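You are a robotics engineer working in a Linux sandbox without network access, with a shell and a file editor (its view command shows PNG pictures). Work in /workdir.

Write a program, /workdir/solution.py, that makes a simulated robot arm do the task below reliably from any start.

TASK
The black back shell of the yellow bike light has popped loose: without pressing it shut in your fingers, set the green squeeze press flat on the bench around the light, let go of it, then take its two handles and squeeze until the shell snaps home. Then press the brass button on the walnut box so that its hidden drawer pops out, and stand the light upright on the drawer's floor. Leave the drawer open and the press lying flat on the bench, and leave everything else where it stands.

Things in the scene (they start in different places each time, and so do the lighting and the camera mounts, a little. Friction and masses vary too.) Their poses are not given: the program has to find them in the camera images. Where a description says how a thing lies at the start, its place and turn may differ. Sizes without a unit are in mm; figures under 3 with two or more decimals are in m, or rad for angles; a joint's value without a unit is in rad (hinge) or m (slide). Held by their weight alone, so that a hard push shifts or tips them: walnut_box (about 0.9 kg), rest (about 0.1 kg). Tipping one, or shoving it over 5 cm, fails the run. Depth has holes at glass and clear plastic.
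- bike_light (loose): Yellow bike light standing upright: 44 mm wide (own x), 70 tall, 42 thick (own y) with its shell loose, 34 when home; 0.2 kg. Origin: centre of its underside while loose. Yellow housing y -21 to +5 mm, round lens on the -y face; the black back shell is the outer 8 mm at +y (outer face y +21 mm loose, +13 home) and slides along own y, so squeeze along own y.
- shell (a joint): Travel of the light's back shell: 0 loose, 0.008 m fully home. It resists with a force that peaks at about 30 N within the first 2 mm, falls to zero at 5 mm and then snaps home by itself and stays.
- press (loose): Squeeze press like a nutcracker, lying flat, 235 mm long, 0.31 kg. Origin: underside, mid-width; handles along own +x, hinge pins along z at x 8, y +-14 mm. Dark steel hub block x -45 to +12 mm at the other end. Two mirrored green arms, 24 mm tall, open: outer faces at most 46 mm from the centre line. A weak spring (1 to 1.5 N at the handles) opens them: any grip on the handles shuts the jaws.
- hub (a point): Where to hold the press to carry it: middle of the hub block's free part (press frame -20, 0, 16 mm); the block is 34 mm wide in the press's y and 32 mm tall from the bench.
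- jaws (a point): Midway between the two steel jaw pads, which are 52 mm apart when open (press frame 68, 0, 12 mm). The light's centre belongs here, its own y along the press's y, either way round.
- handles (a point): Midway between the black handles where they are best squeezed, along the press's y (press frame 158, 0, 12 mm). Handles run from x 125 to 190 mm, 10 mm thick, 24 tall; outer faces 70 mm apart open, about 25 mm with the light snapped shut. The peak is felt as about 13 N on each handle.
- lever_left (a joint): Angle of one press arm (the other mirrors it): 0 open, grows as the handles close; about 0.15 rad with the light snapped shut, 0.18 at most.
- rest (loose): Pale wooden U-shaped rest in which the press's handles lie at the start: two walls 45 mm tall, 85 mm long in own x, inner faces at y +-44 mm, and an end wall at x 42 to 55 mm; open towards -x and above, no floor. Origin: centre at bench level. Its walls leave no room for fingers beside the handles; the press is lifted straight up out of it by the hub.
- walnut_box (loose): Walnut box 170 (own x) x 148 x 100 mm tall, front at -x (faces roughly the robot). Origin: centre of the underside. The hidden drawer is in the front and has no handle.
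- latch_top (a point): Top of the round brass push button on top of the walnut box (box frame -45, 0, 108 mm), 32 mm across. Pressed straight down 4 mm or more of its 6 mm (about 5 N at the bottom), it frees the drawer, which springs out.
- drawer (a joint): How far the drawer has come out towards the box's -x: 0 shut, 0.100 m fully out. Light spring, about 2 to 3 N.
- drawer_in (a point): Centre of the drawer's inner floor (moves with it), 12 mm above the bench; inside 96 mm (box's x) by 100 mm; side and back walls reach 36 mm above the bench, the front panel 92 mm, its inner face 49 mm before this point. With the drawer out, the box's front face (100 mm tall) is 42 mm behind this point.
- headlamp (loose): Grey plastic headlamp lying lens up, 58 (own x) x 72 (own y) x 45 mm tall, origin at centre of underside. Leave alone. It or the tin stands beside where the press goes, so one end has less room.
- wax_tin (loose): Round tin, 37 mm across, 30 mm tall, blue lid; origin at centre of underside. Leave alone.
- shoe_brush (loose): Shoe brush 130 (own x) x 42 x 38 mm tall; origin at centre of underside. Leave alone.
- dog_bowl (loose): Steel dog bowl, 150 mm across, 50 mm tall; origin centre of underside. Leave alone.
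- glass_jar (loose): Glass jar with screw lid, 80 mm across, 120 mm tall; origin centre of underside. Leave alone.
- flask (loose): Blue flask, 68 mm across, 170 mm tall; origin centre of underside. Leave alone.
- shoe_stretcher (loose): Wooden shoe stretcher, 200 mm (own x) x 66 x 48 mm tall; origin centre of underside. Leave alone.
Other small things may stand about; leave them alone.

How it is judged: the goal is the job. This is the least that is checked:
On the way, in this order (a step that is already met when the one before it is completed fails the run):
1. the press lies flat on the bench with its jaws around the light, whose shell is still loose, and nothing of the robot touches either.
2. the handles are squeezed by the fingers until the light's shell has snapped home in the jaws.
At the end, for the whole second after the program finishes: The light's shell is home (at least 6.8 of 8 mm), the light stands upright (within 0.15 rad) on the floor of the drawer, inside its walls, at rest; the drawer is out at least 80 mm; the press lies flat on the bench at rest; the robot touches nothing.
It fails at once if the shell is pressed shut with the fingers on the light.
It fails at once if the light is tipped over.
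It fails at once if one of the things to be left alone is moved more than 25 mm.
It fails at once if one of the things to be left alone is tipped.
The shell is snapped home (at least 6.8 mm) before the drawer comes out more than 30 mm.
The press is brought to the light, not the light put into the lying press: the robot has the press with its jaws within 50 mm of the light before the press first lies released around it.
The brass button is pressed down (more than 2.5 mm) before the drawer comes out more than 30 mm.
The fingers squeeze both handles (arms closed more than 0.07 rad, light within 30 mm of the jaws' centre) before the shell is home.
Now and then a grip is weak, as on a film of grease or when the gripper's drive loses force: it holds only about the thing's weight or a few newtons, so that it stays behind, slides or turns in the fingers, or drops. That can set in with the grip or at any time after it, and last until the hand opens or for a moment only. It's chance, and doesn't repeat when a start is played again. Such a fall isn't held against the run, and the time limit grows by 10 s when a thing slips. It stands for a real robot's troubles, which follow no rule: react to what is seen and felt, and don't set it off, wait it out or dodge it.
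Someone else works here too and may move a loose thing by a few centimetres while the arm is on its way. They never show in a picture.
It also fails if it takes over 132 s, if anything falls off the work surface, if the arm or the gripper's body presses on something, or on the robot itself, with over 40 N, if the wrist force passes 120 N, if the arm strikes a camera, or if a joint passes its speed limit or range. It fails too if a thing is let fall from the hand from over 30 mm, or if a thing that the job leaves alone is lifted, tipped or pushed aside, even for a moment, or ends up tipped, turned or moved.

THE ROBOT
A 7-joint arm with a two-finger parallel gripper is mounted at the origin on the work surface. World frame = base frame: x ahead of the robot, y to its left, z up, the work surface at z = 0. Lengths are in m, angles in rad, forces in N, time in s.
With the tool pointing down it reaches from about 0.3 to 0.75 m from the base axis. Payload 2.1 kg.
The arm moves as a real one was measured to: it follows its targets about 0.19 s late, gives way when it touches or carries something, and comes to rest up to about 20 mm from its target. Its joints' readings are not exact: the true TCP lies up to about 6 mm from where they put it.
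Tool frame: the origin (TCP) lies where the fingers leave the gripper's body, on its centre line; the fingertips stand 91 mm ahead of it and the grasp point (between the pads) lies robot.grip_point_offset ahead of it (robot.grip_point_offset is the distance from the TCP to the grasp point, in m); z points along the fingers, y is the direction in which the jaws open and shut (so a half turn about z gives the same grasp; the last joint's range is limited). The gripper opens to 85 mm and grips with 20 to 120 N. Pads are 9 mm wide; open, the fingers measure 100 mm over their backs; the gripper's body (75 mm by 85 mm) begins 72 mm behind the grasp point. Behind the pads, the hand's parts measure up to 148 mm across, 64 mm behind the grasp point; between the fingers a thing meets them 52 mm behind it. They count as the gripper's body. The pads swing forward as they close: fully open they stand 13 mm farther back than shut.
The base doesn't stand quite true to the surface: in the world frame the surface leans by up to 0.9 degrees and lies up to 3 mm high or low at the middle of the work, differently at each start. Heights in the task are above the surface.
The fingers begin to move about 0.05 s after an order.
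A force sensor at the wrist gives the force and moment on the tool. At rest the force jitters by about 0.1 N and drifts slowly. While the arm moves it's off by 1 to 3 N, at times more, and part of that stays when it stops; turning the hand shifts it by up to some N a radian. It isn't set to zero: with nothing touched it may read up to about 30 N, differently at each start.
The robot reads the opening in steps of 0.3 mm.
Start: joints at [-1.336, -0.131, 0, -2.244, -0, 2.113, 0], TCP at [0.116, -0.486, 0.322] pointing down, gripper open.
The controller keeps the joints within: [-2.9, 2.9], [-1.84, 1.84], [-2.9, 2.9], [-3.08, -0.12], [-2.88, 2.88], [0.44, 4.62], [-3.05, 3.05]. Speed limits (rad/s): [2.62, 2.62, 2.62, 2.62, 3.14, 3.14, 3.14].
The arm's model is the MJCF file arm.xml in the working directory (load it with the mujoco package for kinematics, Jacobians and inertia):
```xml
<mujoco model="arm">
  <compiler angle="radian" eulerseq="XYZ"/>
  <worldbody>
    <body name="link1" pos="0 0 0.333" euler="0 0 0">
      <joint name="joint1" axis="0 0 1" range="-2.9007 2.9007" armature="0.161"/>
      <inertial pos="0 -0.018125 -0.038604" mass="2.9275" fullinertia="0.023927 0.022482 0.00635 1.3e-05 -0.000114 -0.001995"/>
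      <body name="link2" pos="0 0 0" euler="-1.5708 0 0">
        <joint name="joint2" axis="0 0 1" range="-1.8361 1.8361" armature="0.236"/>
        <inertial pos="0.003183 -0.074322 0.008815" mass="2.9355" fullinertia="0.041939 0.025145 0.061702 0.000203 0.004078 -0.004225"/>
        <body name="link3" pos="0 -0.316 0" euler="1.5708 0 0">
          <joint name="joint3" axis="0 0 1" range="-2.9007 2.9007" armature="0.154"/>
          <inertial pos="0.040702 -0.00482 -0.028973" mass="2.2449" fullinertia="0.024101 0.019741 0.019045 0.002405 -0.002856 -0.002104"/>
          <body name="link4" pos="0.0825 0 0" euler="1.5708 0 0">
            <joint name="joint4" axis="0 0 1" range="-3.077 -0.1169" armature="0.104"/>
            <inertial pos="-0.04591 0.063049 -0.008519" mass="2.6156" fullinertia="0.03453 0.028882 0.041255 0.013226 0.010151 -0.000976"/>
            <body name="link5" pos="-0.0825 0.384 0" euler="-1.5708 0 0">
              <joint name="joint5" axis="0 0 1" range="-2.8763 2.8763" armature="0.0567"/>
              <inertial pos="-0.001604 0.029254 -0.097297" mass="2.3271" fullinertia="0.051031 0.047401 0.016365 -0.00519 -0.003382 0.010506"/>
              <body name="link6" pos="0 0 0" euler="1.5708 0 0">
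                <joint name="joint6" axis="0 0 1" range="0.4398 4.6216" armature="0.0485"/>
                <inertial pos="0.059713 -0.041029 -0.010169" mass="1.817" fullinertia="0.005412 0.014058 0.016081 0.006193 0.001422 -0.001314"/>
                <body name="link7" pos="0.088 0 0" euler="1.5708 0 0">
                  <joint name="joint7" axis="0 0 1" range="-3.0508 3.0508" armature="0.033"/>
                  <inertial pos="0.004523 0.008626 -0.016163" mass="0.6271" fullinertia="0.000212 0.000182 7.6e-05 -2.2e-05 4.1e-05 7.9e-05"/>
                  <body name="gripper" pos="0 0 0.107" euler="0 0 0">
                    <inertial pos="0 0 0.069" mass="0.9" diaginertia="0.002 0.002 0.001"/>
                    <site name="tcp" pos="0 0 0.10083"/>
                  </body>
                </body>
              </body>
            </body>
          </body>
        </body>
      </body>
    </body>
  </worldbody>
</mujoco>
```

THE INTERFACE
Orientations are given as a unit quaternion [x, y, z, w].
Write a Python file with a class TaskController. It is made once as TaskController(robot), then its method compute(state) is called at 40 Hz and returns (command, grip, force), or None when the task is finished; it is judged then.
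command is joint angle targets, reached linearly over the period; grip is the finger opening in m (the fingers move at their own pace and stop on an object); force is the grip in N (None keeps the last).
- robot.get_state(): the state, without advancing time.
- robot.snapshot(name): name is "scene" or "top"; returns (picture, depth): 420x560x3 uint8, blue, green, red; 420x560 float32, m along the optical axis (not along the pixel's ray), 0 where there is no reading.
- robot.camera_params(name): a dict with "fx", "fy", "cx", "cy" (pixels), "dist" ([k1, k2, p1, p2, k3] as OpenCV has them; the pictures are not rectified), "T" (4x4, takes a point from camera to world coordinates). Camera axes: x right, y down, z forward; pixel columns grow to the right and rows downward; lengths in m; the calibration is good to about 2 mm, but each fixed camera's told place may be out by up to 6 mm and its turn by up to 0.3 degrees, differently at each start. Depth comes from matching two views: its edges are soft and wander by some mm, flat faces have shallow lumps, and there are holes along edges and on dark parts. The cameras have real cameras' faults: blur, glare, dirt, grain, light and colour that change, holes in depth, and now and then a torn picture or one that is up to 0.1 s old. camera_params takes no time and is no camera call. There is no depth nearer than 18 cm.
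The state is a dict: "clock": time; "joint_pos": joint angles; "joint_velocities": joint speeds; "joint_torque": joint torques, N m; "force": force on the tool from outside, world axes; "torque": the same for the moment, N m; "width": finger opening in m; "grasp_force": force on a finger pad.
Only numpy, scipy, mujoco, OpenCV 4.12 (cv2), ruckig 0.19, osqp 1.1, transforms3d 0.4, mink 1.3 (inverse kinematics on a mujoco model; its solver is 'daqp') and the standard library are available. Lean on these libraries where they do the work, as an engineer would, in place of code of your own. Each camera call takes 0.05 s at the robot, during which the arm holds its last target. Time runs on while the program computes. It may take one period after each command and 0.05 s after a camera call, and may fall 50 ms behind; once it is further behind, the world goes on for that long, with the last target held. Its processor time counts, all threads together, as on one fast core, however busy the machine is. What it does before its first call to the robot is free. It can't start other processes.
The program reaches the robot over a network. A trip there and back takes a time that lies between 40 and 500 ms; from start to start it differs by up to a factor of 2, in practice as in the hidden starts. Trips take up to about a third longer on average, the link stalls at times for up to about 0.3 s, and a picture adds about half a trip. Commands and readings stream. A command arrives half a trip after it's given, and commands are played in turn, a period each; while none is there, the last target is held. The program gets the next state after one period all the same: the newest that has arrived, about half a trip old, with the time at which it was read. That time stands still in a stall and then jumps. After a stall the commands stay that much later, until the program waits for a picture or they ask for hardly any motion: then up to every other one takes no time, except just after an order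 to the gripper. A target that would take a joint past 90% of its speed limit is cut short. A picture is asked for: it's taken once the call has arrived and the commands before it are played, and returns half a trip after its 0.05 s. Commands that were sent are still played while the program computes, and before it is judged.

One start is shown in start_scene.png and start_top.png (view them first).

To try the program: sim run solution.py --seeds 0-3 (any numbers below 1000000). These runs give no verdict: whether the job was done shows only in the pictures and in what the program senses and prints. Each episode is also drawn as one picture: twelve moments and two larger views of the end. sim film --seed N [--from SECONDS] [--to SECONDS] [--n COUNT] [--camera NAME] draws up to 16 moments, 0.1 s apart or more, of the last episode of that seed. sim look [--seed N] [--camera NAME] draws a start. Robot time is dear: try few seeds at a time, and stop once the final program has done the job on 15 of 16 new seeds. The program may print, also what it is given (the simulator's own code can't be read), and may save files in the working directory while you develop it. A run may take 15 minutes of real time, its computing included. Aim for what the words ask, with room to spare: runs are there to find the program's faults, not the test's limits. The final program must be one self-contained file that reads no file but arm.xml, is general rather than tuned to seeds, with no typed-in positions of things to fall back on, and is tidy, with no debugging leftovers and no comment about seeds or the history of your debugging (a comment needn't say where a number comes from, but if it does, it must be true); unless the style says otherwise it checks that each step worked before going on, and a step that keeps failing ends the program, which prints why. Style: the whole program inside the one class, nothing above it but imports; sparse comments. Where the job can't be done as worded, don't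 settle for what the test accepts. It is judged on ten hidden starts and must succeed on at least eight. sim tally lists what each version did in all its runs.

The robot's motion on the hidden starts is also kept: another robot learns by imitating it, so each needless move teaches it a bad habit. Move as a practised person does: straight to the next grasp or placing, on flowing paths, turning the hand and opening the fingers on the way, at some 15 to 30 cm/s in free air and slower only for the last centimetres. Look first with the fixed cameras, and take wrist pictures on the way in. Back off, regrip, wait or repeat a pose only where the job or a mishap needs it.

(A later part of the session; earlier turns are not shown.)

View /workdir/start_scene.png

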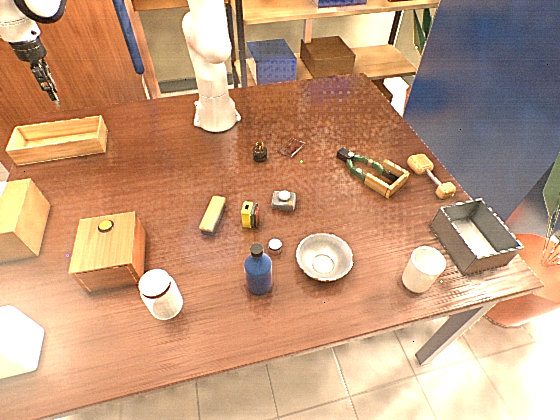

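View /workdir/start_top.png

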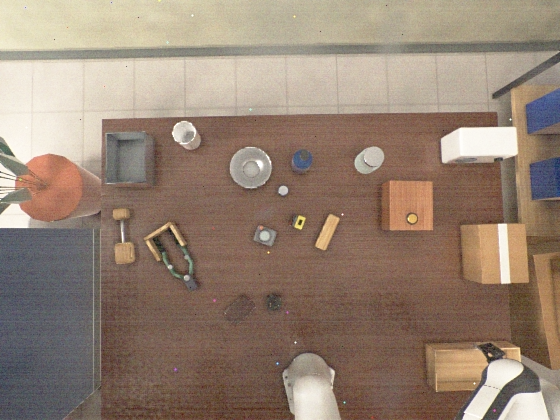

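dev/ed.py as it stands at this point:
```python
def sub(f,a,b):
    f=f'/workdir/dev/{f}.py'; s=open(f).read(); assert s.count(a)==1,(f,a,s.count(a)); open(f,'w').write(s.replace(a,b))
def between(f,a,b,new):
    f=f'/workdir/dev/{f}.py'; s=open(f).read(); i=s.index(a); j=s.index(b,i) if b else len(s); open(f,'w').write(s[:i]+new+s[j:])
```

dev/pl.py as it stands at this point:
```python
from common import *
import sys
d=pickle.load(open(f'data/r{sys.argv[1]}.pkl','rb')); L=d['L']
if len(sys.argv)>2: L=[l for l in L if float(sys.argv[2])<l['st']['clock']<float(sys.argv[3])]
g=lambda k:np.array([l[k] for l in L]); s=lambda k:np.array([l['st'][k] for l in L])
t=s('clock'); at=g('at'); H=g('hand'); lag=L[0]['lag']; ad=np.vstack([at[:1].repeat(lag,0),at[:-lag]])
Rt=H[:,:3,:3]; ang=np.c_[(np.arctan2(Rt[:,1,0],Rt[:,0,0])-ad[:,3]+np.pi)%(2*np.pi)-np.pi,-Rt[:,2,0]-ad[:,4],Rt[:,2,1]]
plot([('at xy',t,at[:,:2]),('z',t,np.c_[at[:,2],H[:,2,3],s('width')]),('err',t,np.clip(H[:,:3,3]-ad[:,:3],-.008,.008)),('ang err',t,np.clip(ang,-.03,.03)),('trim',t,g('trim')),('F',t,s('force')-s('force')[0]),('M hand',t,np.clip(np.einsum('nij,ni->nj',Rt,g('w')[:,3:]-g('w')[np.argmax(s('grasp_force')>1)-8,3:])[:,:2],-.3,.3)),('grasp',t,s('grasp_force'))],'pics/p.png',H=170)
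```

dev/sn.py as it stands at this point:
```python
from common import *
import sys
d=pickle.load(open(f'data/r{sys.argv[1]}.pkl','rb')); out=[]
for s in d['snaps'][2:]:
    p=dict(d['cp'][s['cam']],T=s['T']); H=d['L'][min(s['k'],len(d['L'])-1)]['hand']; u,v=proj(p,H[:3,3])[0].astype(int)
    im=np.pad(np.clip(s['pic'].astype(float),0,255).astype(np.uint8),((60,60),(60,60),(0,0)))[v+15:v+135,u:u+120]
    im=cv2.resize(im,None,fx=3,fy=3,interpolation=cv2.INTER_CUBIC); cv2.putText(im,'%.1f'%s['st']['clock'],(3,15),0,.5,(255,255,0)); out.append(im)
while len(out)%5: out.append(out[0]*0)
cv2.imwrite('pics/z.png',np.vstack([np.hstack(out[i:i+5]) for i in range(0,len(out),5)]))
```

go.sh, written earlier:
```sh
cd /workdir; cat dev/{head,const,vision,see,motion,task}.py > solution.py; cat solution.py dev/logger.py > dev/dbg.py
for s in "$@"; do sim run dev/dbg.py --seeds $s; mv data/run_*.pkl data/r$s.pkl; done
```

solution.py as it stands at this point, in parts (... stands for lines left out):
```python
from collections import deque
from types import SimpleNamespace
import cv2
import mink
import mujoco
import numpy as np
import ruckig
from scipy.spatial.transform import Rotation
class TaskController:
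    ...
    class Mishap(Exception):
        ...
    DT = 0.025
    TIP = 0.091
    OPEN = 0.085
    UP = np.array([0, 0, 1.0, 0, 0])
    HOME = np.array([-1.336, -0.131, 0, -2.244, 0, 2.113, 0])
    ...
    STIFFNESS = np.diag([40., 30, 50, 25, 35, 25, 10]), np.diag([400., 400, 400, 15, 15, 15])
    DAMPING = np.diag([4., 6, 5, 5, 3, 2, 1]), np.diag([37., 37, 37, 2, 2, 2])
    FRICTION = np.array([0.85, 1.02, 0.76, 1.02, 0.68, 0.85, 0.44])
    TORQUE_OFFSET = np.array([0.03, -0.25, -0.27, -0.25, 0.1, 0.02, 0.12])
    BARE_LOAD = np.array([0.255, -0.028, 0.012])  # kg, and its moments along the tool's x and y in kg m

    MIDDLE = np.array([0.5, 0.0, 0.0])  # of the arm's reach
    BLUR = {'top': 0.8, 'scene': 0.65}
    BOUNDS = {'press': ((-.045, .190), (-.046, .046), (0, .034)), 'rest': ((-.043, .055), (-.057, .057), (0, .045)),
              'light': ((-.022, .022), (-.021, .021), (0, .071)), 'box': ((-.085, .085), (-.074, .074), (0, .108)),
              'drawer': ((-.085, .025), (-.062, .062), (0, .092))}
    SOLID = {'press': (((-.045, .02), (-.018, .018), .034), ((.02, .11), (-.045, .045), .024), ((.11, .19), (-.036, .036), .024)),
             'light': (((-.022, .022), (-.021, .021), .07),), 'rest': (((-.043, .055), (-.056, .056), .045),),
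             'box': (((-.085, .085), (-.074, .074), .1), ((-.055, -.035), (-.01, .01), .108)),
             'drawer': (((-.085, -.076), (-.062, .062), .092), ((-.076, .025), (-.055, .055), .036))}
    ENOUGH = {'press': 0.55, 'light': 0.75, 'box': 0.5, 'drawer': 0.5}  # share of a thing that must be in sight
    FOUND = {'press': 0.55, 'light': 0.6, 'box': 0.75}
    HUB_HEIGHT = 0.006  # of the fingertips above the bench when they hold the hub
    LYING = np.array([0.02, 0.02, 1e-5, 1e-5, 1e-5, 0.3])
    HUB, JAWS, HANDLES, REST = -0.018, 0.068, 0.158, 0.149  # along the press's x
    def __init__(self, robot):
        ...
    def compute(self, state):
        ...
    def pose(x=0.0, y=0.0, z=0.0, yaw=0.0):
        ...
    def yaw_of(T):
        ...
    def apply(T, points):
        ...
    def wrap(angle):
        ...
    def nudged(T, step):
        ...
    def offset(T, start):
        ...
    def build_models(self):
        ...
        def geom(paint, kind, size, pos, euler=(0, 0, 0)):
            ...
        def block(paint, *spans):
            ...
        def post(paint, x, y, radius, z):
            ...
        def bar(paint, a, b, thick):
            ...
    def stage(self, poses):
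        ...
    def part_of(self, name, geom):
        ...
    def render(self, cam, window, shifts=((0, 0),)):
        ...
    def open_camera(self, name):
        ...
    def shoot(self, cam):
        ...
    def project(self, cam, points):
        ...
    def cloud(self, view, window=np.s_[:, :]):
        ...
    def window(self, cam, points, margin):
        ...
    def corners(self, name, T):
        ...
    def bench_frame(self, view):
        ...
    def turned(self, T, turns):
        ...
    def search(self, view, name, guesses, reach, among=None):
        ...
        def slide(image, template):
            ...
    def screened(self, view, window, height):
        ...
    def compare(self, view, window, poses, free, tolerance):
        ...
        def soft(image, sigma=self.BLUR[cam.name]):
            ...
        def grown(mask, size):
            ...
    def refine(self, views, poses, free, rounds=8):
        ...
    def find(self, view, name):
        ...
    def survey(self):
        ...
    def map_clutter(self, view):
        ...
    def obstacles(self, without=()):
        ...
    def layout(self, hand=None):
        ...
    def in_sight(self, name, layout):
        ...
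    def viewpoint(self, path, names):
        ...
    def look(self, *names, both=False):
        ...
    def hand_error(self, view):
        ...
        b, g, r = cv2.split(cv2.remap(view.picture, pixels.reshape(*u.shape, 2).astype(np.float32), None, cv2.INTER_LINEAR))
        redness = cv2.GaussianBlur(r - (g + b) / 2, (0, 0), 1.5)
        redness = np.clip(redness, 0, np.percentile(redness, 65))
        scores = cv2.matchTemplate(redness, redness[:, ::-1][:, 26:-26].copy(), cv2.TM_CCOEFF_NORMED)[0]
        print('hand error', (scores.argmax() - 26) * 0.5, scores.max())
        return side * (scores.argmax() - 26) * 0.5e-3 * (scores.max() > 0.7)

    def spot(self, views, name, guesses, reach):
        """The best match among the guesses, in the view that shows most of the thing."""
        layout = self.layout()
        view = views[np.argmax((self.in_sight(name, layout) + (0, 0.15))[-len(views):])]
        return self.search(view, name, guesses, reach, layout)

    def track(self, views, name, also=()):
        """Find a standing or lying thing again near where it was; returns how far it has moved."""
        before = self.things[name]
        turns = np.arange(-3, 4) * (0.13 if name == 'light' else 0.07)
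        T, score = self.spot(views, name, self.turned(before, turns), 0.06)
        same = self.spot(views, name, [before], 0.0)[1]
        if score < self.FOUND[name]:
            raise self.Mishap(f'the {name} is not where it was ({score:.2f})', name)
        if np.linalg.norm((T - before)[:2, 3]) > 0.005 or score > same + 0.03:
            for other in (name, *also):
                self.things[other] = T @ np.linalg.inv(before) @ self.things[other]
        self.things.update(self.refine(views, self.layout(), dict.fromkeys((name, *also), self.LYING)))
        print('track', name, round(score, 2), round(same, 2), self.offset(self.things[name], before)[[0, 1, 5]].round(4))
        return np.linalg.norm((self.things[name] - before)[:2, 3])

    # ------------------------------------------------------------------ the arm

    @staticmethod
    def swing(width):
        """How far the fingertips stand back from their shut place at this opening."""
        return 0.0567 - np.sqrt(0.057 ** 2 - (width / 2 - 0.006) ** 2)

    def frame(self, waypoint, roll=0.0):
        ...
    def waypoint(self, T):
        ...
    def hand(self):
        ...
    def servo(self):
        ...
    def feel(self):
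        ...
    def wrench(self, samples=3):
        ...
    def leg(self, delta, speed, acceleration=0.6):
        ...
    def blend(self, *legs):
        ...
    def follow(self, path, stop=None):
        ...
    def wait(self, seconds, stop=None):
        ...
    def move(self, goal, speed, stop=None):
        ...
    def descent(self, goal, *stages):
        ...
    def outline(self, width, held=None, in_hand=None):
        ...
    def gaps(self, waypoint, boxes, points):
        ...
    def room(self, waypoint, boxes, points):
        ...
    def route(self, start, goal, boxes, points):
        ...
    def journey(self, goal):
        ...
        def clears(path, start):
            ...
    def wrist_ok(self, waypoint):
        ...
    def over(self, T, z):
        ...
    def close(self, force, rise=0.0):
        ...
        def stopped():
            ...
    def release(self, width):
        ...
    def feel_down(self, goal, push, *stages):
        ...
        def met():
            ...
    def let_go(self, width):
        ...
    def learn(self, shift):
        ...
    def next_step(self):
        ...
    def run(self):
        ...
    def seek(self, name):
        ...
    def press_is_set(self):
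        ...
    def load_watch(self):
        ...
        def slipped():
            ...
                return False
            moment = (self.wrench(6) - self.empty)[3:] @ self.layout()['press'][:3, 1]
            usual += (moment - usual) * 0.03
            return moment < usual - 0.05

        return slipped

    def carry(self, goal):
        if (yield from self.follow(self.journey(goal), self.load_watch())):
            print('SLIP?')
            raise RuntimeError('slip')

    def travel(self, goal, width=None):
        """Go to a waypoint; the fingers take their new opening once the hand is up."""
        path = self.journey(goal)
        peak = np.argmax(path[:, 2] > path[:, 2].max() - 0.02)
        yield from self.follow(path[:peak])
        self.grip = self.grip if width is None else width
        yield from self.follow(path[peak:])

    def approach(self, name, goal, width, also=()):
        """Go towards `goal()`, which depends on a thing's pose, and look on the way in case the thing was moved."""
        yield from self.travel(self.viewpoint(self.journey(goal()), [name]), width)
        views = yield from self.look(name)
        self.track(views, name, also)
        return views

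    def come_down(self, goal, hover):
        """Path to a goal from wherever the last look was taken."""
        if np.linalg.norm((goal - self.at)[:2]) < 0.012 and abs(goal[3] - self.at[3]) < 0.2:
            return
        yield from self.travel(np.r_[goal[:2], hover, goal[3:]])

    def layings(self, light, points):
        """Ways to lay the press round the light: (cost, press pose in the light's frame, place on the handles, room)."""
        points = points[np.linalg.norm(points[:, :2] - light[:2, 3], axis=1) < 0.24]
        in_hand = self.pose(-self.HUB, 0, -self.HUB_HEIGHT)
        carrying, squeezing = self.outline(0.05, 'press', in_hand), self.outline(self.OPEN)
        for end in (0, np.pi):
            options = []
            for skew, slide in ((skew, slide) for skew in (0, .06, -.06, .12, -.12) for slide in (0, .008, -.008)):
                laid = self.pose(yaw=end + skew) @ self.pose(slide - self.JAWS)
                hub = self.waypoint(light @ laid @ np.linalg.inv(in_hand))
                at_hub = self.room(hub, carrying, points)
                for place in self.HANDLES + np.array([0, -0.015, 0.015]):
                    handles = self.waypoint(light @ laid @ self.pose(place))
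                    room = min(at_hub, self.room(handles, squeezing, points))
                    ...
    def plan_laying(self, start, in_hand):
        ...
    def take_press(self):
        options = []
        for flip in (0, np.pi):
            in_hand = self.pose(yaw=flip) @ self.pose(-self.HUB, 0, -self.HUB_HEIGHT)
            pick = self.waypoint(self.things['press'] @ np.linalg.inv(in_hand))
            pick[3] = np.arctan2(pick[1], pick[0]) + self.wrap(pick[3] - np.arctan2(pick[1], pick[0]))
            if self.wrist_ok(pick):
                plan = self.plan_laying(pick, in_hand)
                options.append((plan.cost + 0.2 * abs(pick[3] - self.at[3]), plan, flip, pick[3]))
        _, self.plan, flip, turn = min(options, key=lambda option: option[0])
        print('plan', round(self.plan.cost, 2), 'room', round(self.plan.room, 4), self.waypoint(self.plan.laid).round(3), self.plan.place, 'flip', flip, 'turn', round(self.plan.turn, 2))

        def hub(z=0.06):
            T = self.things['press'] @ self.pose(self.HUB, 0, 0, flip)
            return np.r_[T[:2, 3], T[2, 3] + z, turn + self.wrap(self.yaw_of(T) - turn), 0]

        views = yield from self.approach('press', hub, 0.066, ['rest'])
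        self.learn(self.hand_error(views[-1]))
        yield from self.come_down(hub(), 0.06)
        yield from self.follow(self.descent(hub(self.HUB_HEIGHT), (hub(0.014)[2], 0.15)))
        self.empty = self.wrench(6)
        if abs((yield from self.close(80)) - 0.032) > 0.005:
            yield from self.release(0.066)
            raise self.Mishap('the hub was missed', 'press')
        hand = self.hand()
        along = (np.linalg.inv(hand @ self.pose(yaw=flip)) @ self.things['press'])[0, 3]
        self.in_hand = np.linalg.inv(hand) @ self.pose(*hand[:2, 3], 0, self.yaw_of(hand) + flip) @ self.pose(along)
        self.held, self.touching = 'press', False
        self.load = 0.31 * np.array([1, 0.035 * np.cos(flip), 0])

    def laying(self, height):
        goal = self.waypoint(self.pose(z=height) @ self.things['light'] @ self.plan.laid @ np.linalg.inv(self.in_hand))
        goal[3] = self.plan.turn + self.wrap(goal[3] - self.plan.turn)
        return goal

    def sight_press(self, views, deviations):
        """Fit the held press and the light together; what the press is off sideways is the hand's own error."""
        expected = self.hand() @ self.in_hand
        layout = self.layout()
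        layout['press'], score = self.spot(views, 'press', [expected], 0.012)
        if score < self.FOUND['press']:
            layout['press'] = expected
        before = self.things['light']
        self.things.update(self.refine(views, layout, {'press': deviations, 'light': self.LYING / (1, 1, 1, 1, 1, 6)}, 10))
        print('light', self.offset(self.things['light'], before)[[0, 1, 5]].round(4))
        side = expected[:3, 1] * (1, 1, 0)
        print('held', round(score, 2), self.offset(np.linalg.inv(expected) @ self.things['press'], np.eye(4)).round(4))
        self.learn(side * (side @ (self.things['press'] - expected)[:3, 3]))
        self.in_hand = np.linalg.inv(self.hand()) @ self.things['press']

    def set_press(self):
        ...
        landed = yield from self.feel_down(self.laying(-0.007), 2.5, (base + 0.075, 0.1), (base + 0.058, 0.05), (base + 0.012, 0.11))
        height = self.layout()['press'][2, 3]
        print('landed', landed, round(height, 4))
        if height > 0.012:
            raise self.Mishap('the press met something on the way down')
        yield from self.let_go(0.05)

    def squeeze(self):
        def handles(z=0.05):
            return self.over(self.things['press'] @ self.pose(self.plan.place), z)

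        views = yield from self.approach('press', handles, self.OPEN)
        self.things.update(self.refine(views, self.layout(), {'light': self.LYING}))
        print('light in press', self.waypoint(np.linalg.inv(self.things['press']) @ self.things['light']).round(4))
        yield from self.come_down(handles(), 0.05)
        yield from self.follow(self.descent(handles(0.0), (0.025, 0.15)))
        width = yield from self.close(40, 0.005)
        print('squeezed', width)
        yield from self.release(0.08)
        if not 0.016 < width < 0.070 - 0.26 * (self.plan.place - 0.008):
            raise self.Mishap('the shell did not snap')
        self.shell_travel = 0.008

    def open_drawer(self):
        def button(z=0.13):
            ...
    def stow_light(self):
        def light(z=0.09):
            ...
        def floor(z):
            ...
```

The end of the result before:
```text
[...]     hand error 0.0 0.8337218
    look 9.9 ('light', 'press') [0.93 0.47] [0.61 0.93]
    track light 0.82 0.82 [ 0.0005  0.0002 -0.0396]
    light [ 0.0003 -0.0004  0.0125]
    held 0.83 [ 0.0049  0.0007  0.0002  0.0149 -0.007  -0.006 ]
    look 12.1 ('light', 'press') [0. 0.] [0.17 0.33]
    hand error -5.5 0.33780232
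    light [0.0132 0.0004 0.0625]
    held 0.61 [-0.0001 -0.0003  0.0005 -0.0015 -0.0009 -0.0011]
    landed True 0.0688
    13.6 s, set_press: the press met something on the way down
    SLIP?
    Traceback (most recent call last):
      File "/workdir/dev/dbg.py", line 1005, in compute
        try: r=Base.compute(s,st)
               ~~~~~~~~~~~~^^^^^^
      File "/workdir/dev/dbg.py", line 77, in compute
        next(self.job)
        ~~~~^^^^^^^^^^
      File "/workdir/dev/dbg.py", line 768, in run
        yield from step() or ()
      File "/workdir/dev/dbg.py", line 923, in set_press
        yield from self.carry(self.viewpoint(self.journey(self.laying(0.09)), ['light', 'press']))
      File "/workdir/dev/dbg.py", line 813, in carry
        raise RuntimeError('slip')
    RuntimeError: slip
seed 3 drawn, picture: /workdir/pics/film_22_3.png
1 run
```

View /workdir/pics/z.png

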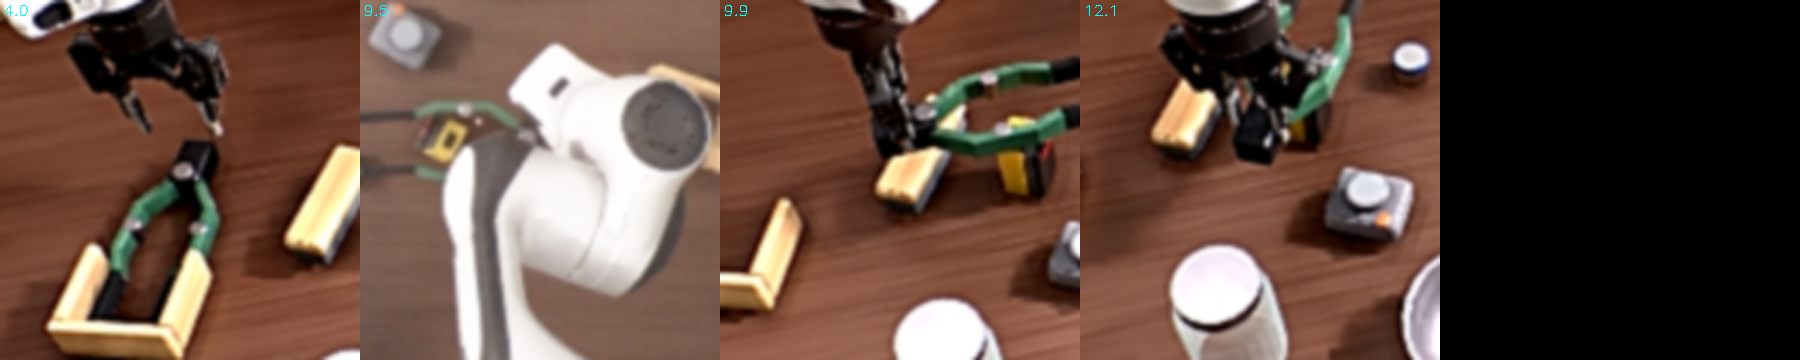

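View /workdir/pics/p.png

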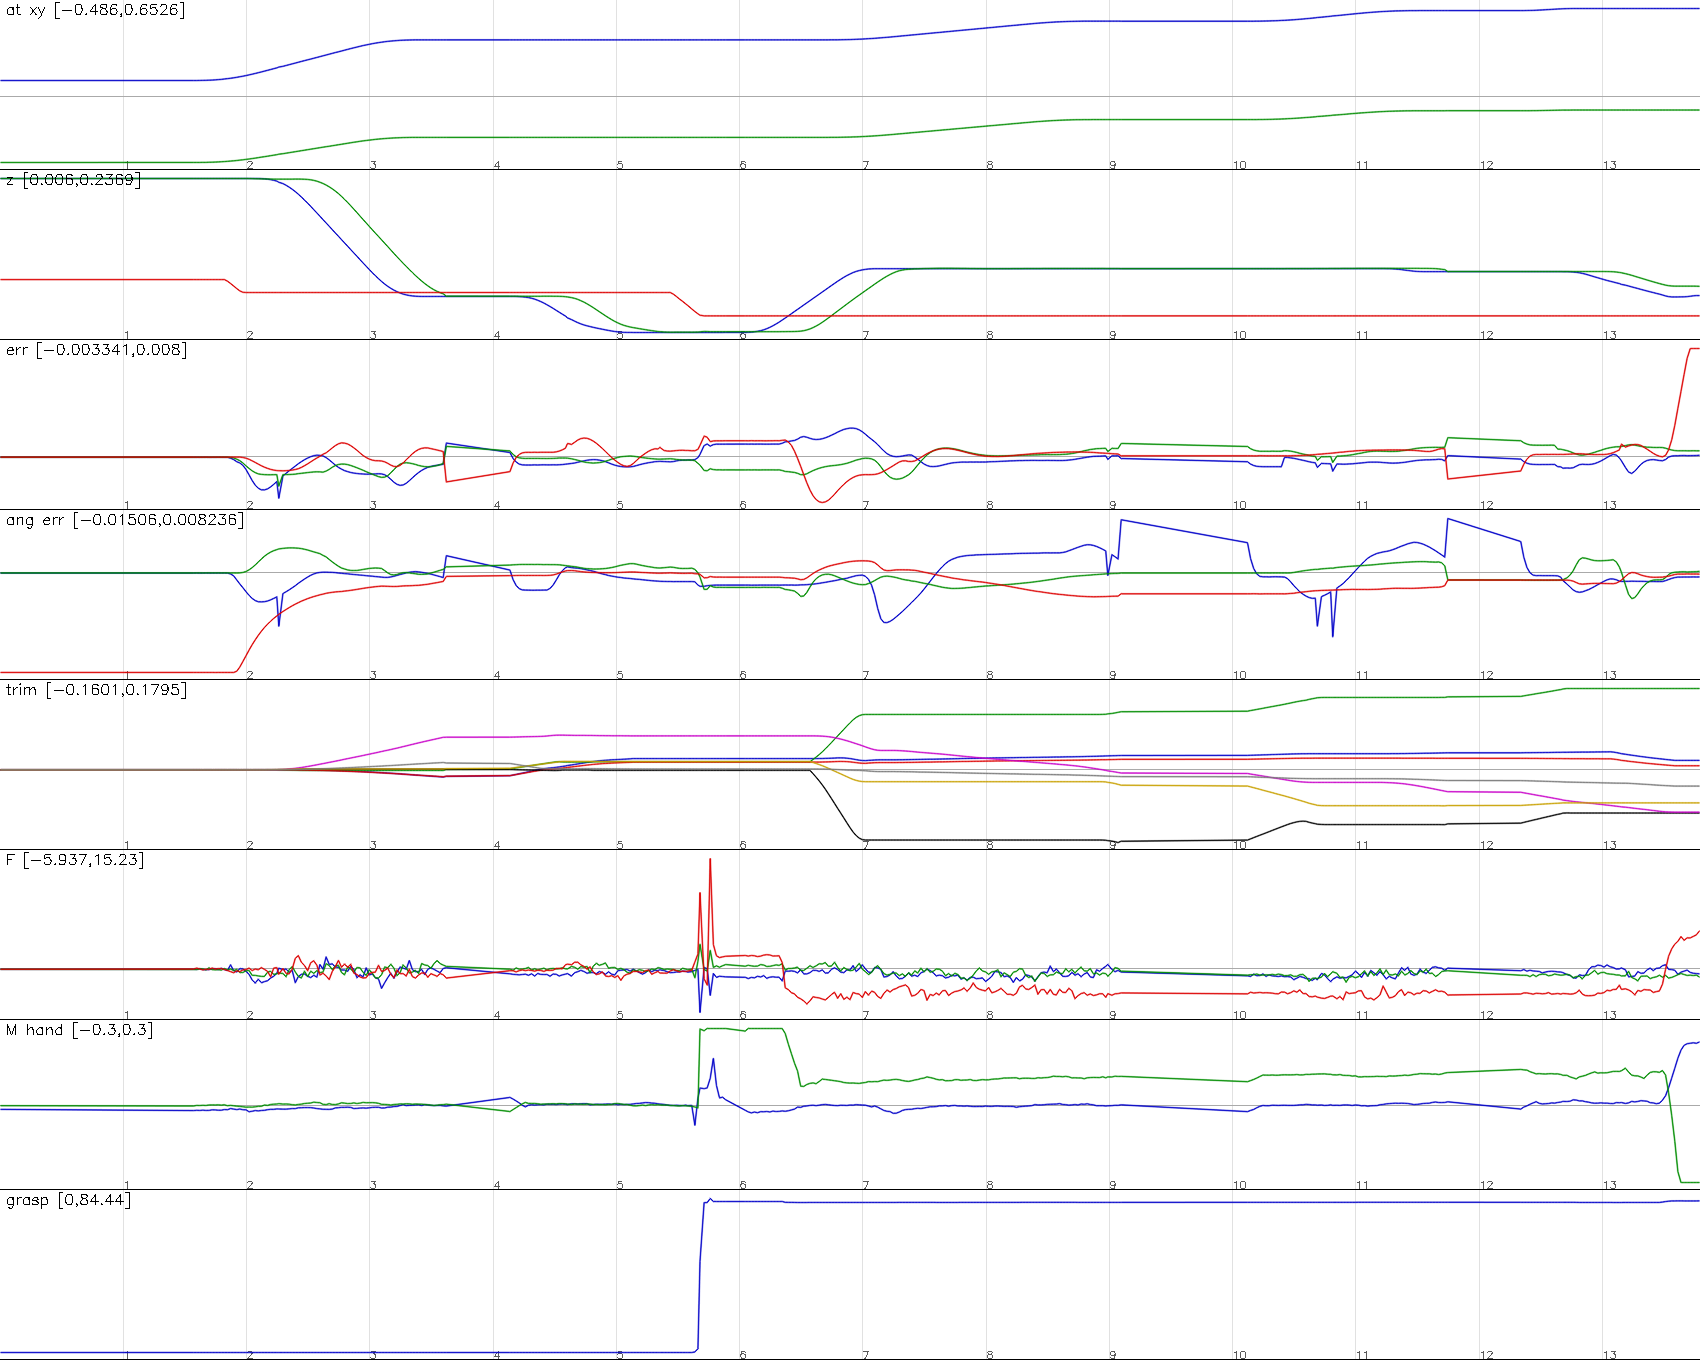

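```bash
cd /workdir/dev; export OMP_NUM_THREADS=1 OPENBLAS_NUM_THREADS=1; python - <<'E'
from ed import *
between('see',"    def spot(",None,"""    def spot(self, views, name, guesses, reach):
        \"\"\"The best match among the guesses, in the view that shows most of the thing.\"\"\"
        layout = self.layout()
        view = views[np.argmax((self.in_sight(name, layout) + (0, 0.1))[-len(views):])]
        return self.search(view, name, guesses, reach, layout)

    def track(self, views, name, also=()):
        \"\"\"Find a standing or lying thing again near where it was; returns whether it has been moved.\"\"\"
        before = self.things[name]
        turns = np.arange(-4, 5) * (0.13 if name == 'light' else 0.06)
        T, score = self.spot(views, name, self.turned(before, turns), 0.06)
        if score < self.FOUND[name]:
            raise self.Mishap(f'the {name} is not where it was', name)
        same = self.spot(views, name, [before], 0.0)[1]
        moved = np.linalg.norm((T - before)[:2, 3]) > 0.007 or score > same + 0.05
        if moved:
            for other in (name, *also):
                self.things[other] = T @ np.linalg.inv(before) @ self.things[other]
        self.things.update(self.refine(views, self.layout(), dict.fromkeys((name, *also), self.LYING if moved else self.LYING / 10)))
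        print('track', name, moved, round(score, 2), round(same, 2), self.offset(self.things[name], before)[[0, 1, 5]].round(4))
        return moved

""")
sub('const',"'rest': (((-.043, .055), (-.056, .056), .045),),","\n             'rest': (((-.043, .055), (.044, .056), .045), ((-.043, .055), (-.056, -.044), .045), ((.042, .055), (-.056, .056), .045)),")
sub('const',".07),), \n",".07),),\n")
between('task',"    def carry","    def travel","""    def carry(self, goal):
        while (yield from self.follow(self.journey(goal), self.load_watch())):
            self.check_held()
            yield from self.sight_press((yield from self.look('press', both=True)))

    def check_held(self):
        if self.state['width'] < 0.024:
            name = self.held
            self.things[name] = self.layout()[name] @ self.pose(z=-self.layout()[name][2, 3])
            self.held, self.load = None, np.zeros(3)
            raise self.Mishap(f'the {name} slipped out of the fingers', name)

    def put_press_down(self):
        \"\"\"Lay the press on the nearest free patch of bench, letting it swing level in the fingers, and let go.\"\"\"
        hand, points = self.hand(), self.obstacles(['press'])
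        in_hand = self.pose(yaw=self.yaw_of(self.in_hand)) @ self.pose(-self.HUB, 0, -self.HUB_HEIGHT)
        here, boxes = np.r_[hand[:2, 3], self.HUB_HEIGHT, self.at[3], 0], self.outline(0.05, 'press', in_hand)
        points = points[np.linalg.norm(points[:, :2] - here[:2], axis=1) < 0.36]

        def effort(waypoint):
            ends = self.apply(self.frame(waypoint) @ in_hand, np.outer((self.HUB, 0.19), (1, 0, 0)))
            return np.linalg.norm(ends - self.apply(self.frame(here) @ in_hand, np.outer((self.HUB, 0.19), (1, 0, 0))), axis=1) @ (0.5, 1)

        steps = np.arange(-5, 6) * 0.02
        spots = sorted((here + (x, y, 0, turn, 0) for x in steps for y in steps for turn in np.arange(-3, 4) * 0.2), key=effort)
        free = (w for w in spots if self.wrist_ok(w) and 0.3 < np.hypot(*w[:2]) < 0.74 and self.room(w, boxes, points) > 0.008)
        goal = self.picked_at if effort(self.picked_at) < 0.03 else next(free, here)
        print('put down', (goal - here).round(3))
        yield from self.move(np.r_[goal[:2], self.at[2], goal[3:]], 0.1)
        self.grip_force = 30.0
        yield from self.feel_down(goal - 0.008 * self.UP, 5.0, (0.03, 0.08))
        self.in_hand = in_hand
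        yield from self.let_go(0.055)

""")
sub('task',"""        self.held, self.touching = 'press', False
""","""        self.held, self.touching, self.picked_at = 'press', False, self.at
""")
between('task',"        along = (np.linalg.inv","        self.held, self.touching, self.picked","""        x, _, z, _, pitch = self.waypoint(np.linalg.inv(hand @ self.pose(yaw=flip)) @ self.things['press'])
        self.in_hand = self.pose(yaw=flip) @ self.frame(np.array([x, 0, z, 0, pitch]))
""")
between('task',"    def sight_press","    def squeeze","""    def sight_press(self, views):
        \"\"\"Measure how the press hangs in the hand; if it has swung down, put it down to take it afresh.\"\"\"
        self.check_held()
        layout = self.layout()
        expected, pivot = layout['press'], layout['hand'] @ self.pose(0, 0, 0.013, self.yaw_of(self.in_hand))
        swings = [pivot @ self.frame(np.array([0, 0, 0, 0, pitch])) @ np.linalg.inv(pivot) @ expected
                  for pitch in (0, -0.12, 0.12, 0.25, 0.4, 0.6, 0.9)]
        layout['press'], score = self.spot(views, 'press', [expected], 0.006)
        swung, better = self.spot(views, 'press', swings, 0.006)
        if better > score + 0.04:
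            layout['press'], score = swung, better
        seen = self.refine(views, layout, {'press': np.array([0.006, 0.006, 0.002, 0.02, 0.02, 0.03])}, 12)['press']
        pitch = self.waypoint(np.linalg.inv(pivot) @ seen)[4]
        moment = (self.wrench(6) - self.empty)[3:] @ seen[:3, 1]
        print('held', round(score, 2), round(better, 2), self.offset(np.linalg.inv(expected) @ seen, np.eye(4)).round(4), 'pitch %.3f moment %.3f' % (pitch, moment))
        if score < self.FOUND['press'] or pitch > 0.3 or (pitch > 0.1 and moment < 0.055):
            yield from self.put_press_down()
            raise self.Mishap('the press turned in the fingers', 'press')
        self.settle_press(seen)

    def settle_press(self, seen):
        \"\"\"The fingers centre the press, so what it is off sideways is the hand's own error.\"\"\"
        expected = self.layout()['press']
        side = expected[:3, 1] * (1, 1, 0)
        self.learn(side * (side @ (seen - expected)[:3, 3]))
        self.in_hand = np.linalg.inv(self.hand()) @ seen

    def set_press(self):
        if not self.held:
            yield from self.take_press()
        for _ in range(3):
            yield from self.carry(self.viewpoint(self.journey(self.laying(0.09)), ['light', 'press']))
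            views = yield from self.look('light', 'press', both=True)
            yield from self.sight_press(views)
            if not self.track(views, 'light'):
                break
            self.plan = self.plan_laying(self.at, self.in_hand)
            if self.plan.room < 0.003:
                yield from self.put_press_down()
                raise self.Mishap('the light was moved to where the press has no room')
            if abs(self.plan.turn - self.at[3]) < 1.3:
                break
        far, turn = np.linalg.norm((self.laying(0.09) - self.at)[:2]), abs(self.laying(0.09)[3] - self.at[3])
        if far > 0.012 or turn > 0.15:
            yield from self.carry(self.laying(0.09))
        if far > 0.1 or turn > 0.3:
            views = yield from self.look('press', both=True)
            self.check_held()
            layout = self.layout()
            seen = self.refine(views, layout, {'press': np.array([0.003, 0.003, 0.001, 0.003, 0.003, 0.004])})['press']
            print('again', self.offset(np.linalg.inv(layout['press']) @ seen, np.eye(4)).round(4))
            self.settle_press(seen)
        base, free = self.laying(0)[2], self.wrench(6)
        landed = yield from self.feel_down(self.laying(-0.007), 2.5, (base + 0.076, 0.1), (base + 0.06, 0.05), (base + 0.012, 0.11))
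        self.check_held()
        press = self.layout()['press']
        print('landed', landed, round(press[2, 3], 4))
        if press[2, 3] > 0.012:
            # The roll of the push tells which jaw came down on the light; the next try aims off the other way.
            aside = np.sign((self.wrench() - free)[3:] @ press[:3, 0]) * 0.003 * (press[2, 3] > 0.055)
            self.plan.laid = self.plan.laid @ self.pose(y=aside)
            yield from self.move(np.r_[self.at[:2], base + 0.09, self.at[3:]], 0.12)
            self.touching = False
            yield from self.wait(self.lag * self.DT)
            raise self.Mishap('the press met something on the way down')
        yield from self.let_go(0.05)

""")
sub('task',"""        views = yield from self.approach('press', hub, 0.066, ['rest'])
""","""        in_rest = np.linalg.norm(((self.things['press'] @ self.pose(self.REST)) - self.things['rest'])[:2, 3]) < 0.02
        views = yield from self.approach('press', hub, 0.066, ['rest'] * int(in_rest))
""")
E
cd ..; bash dev/go.sh 3; python dev/pl.py 3; python dev/sn.py 3
```

View /workdir/pics/z.png

View /workdir/pics/p.png

```text
seed 3: ran (40.44 s, 2.1 s of it while the program computed)
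  peaks (forces smoothed over 0.04 s; joint_speed as a share of its limit): {'wrist_N': 14.26, 'joint_speed': 0.37}; upsets: ['walnut_box was moved 25 mm at 21.6 s']
  printed:
    plan 1.81 room 0.018 [ 0.068 -0.     0.     3.142 -0.   ] 0.158 flip 0 turn 2.68
    look 4.1 ('press',) [0.84] [0.8]
    track press False 0.79 0.79 [ 0.     -0.0001 -0.0044]
    hand error 0.0 0.8389353
    look 9.9 ('light', 'press') [0.93 0.47] [0.61 0.93]
    held 0.84 0.77 [ 0.0048  0.0008  0.0004  0.0159 -0.0048 -0.0071] pitch -0.003 moment 0.123
    track light False 0.84 0.83 [ 0.0004  0.     -0.0139]
    look 12.1 ('press',) [0.] [0.32]
    again [-0.0001 -0.0006  0.0003 -0.0009 -0.001   0.0012]
    landed True 0.0023
    look 17.1 ('press',) [0.74] [0.81]
    track press False 0.78 0.78 [0.0014 0.0003 0.0143]
    light in press [ 7.0900e-02  2.0000e-04  0.0000e+00  3.1193e+00 -0.0000e+00]
    squeezed 0.025678
    look 23.1 ('box',) [0.61] [0.99]
    track box True 0.97 0.94 [-0.0129  0.0216  0.0008]
    button True 0.1039
    look 28.4 ('light',) [0.] [0.9]
    track light False 0.95 0.95 [-0.0001  0.0026  0.0195]
    light width 0.030188999999999997
    look 34.9 ('box', 'light') [0.93 0.08] [0.94 0.79]
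    track box False 0.97 0.97 [ 0.      0.0002 -0.0013]
    landed True 0.0138
    look 38.9 ('light',) [0.25] [0.19]
    Done at 38.9 s
seed 3 drawn, picture: /workdir/pics/film_23_3.png
1 run
```

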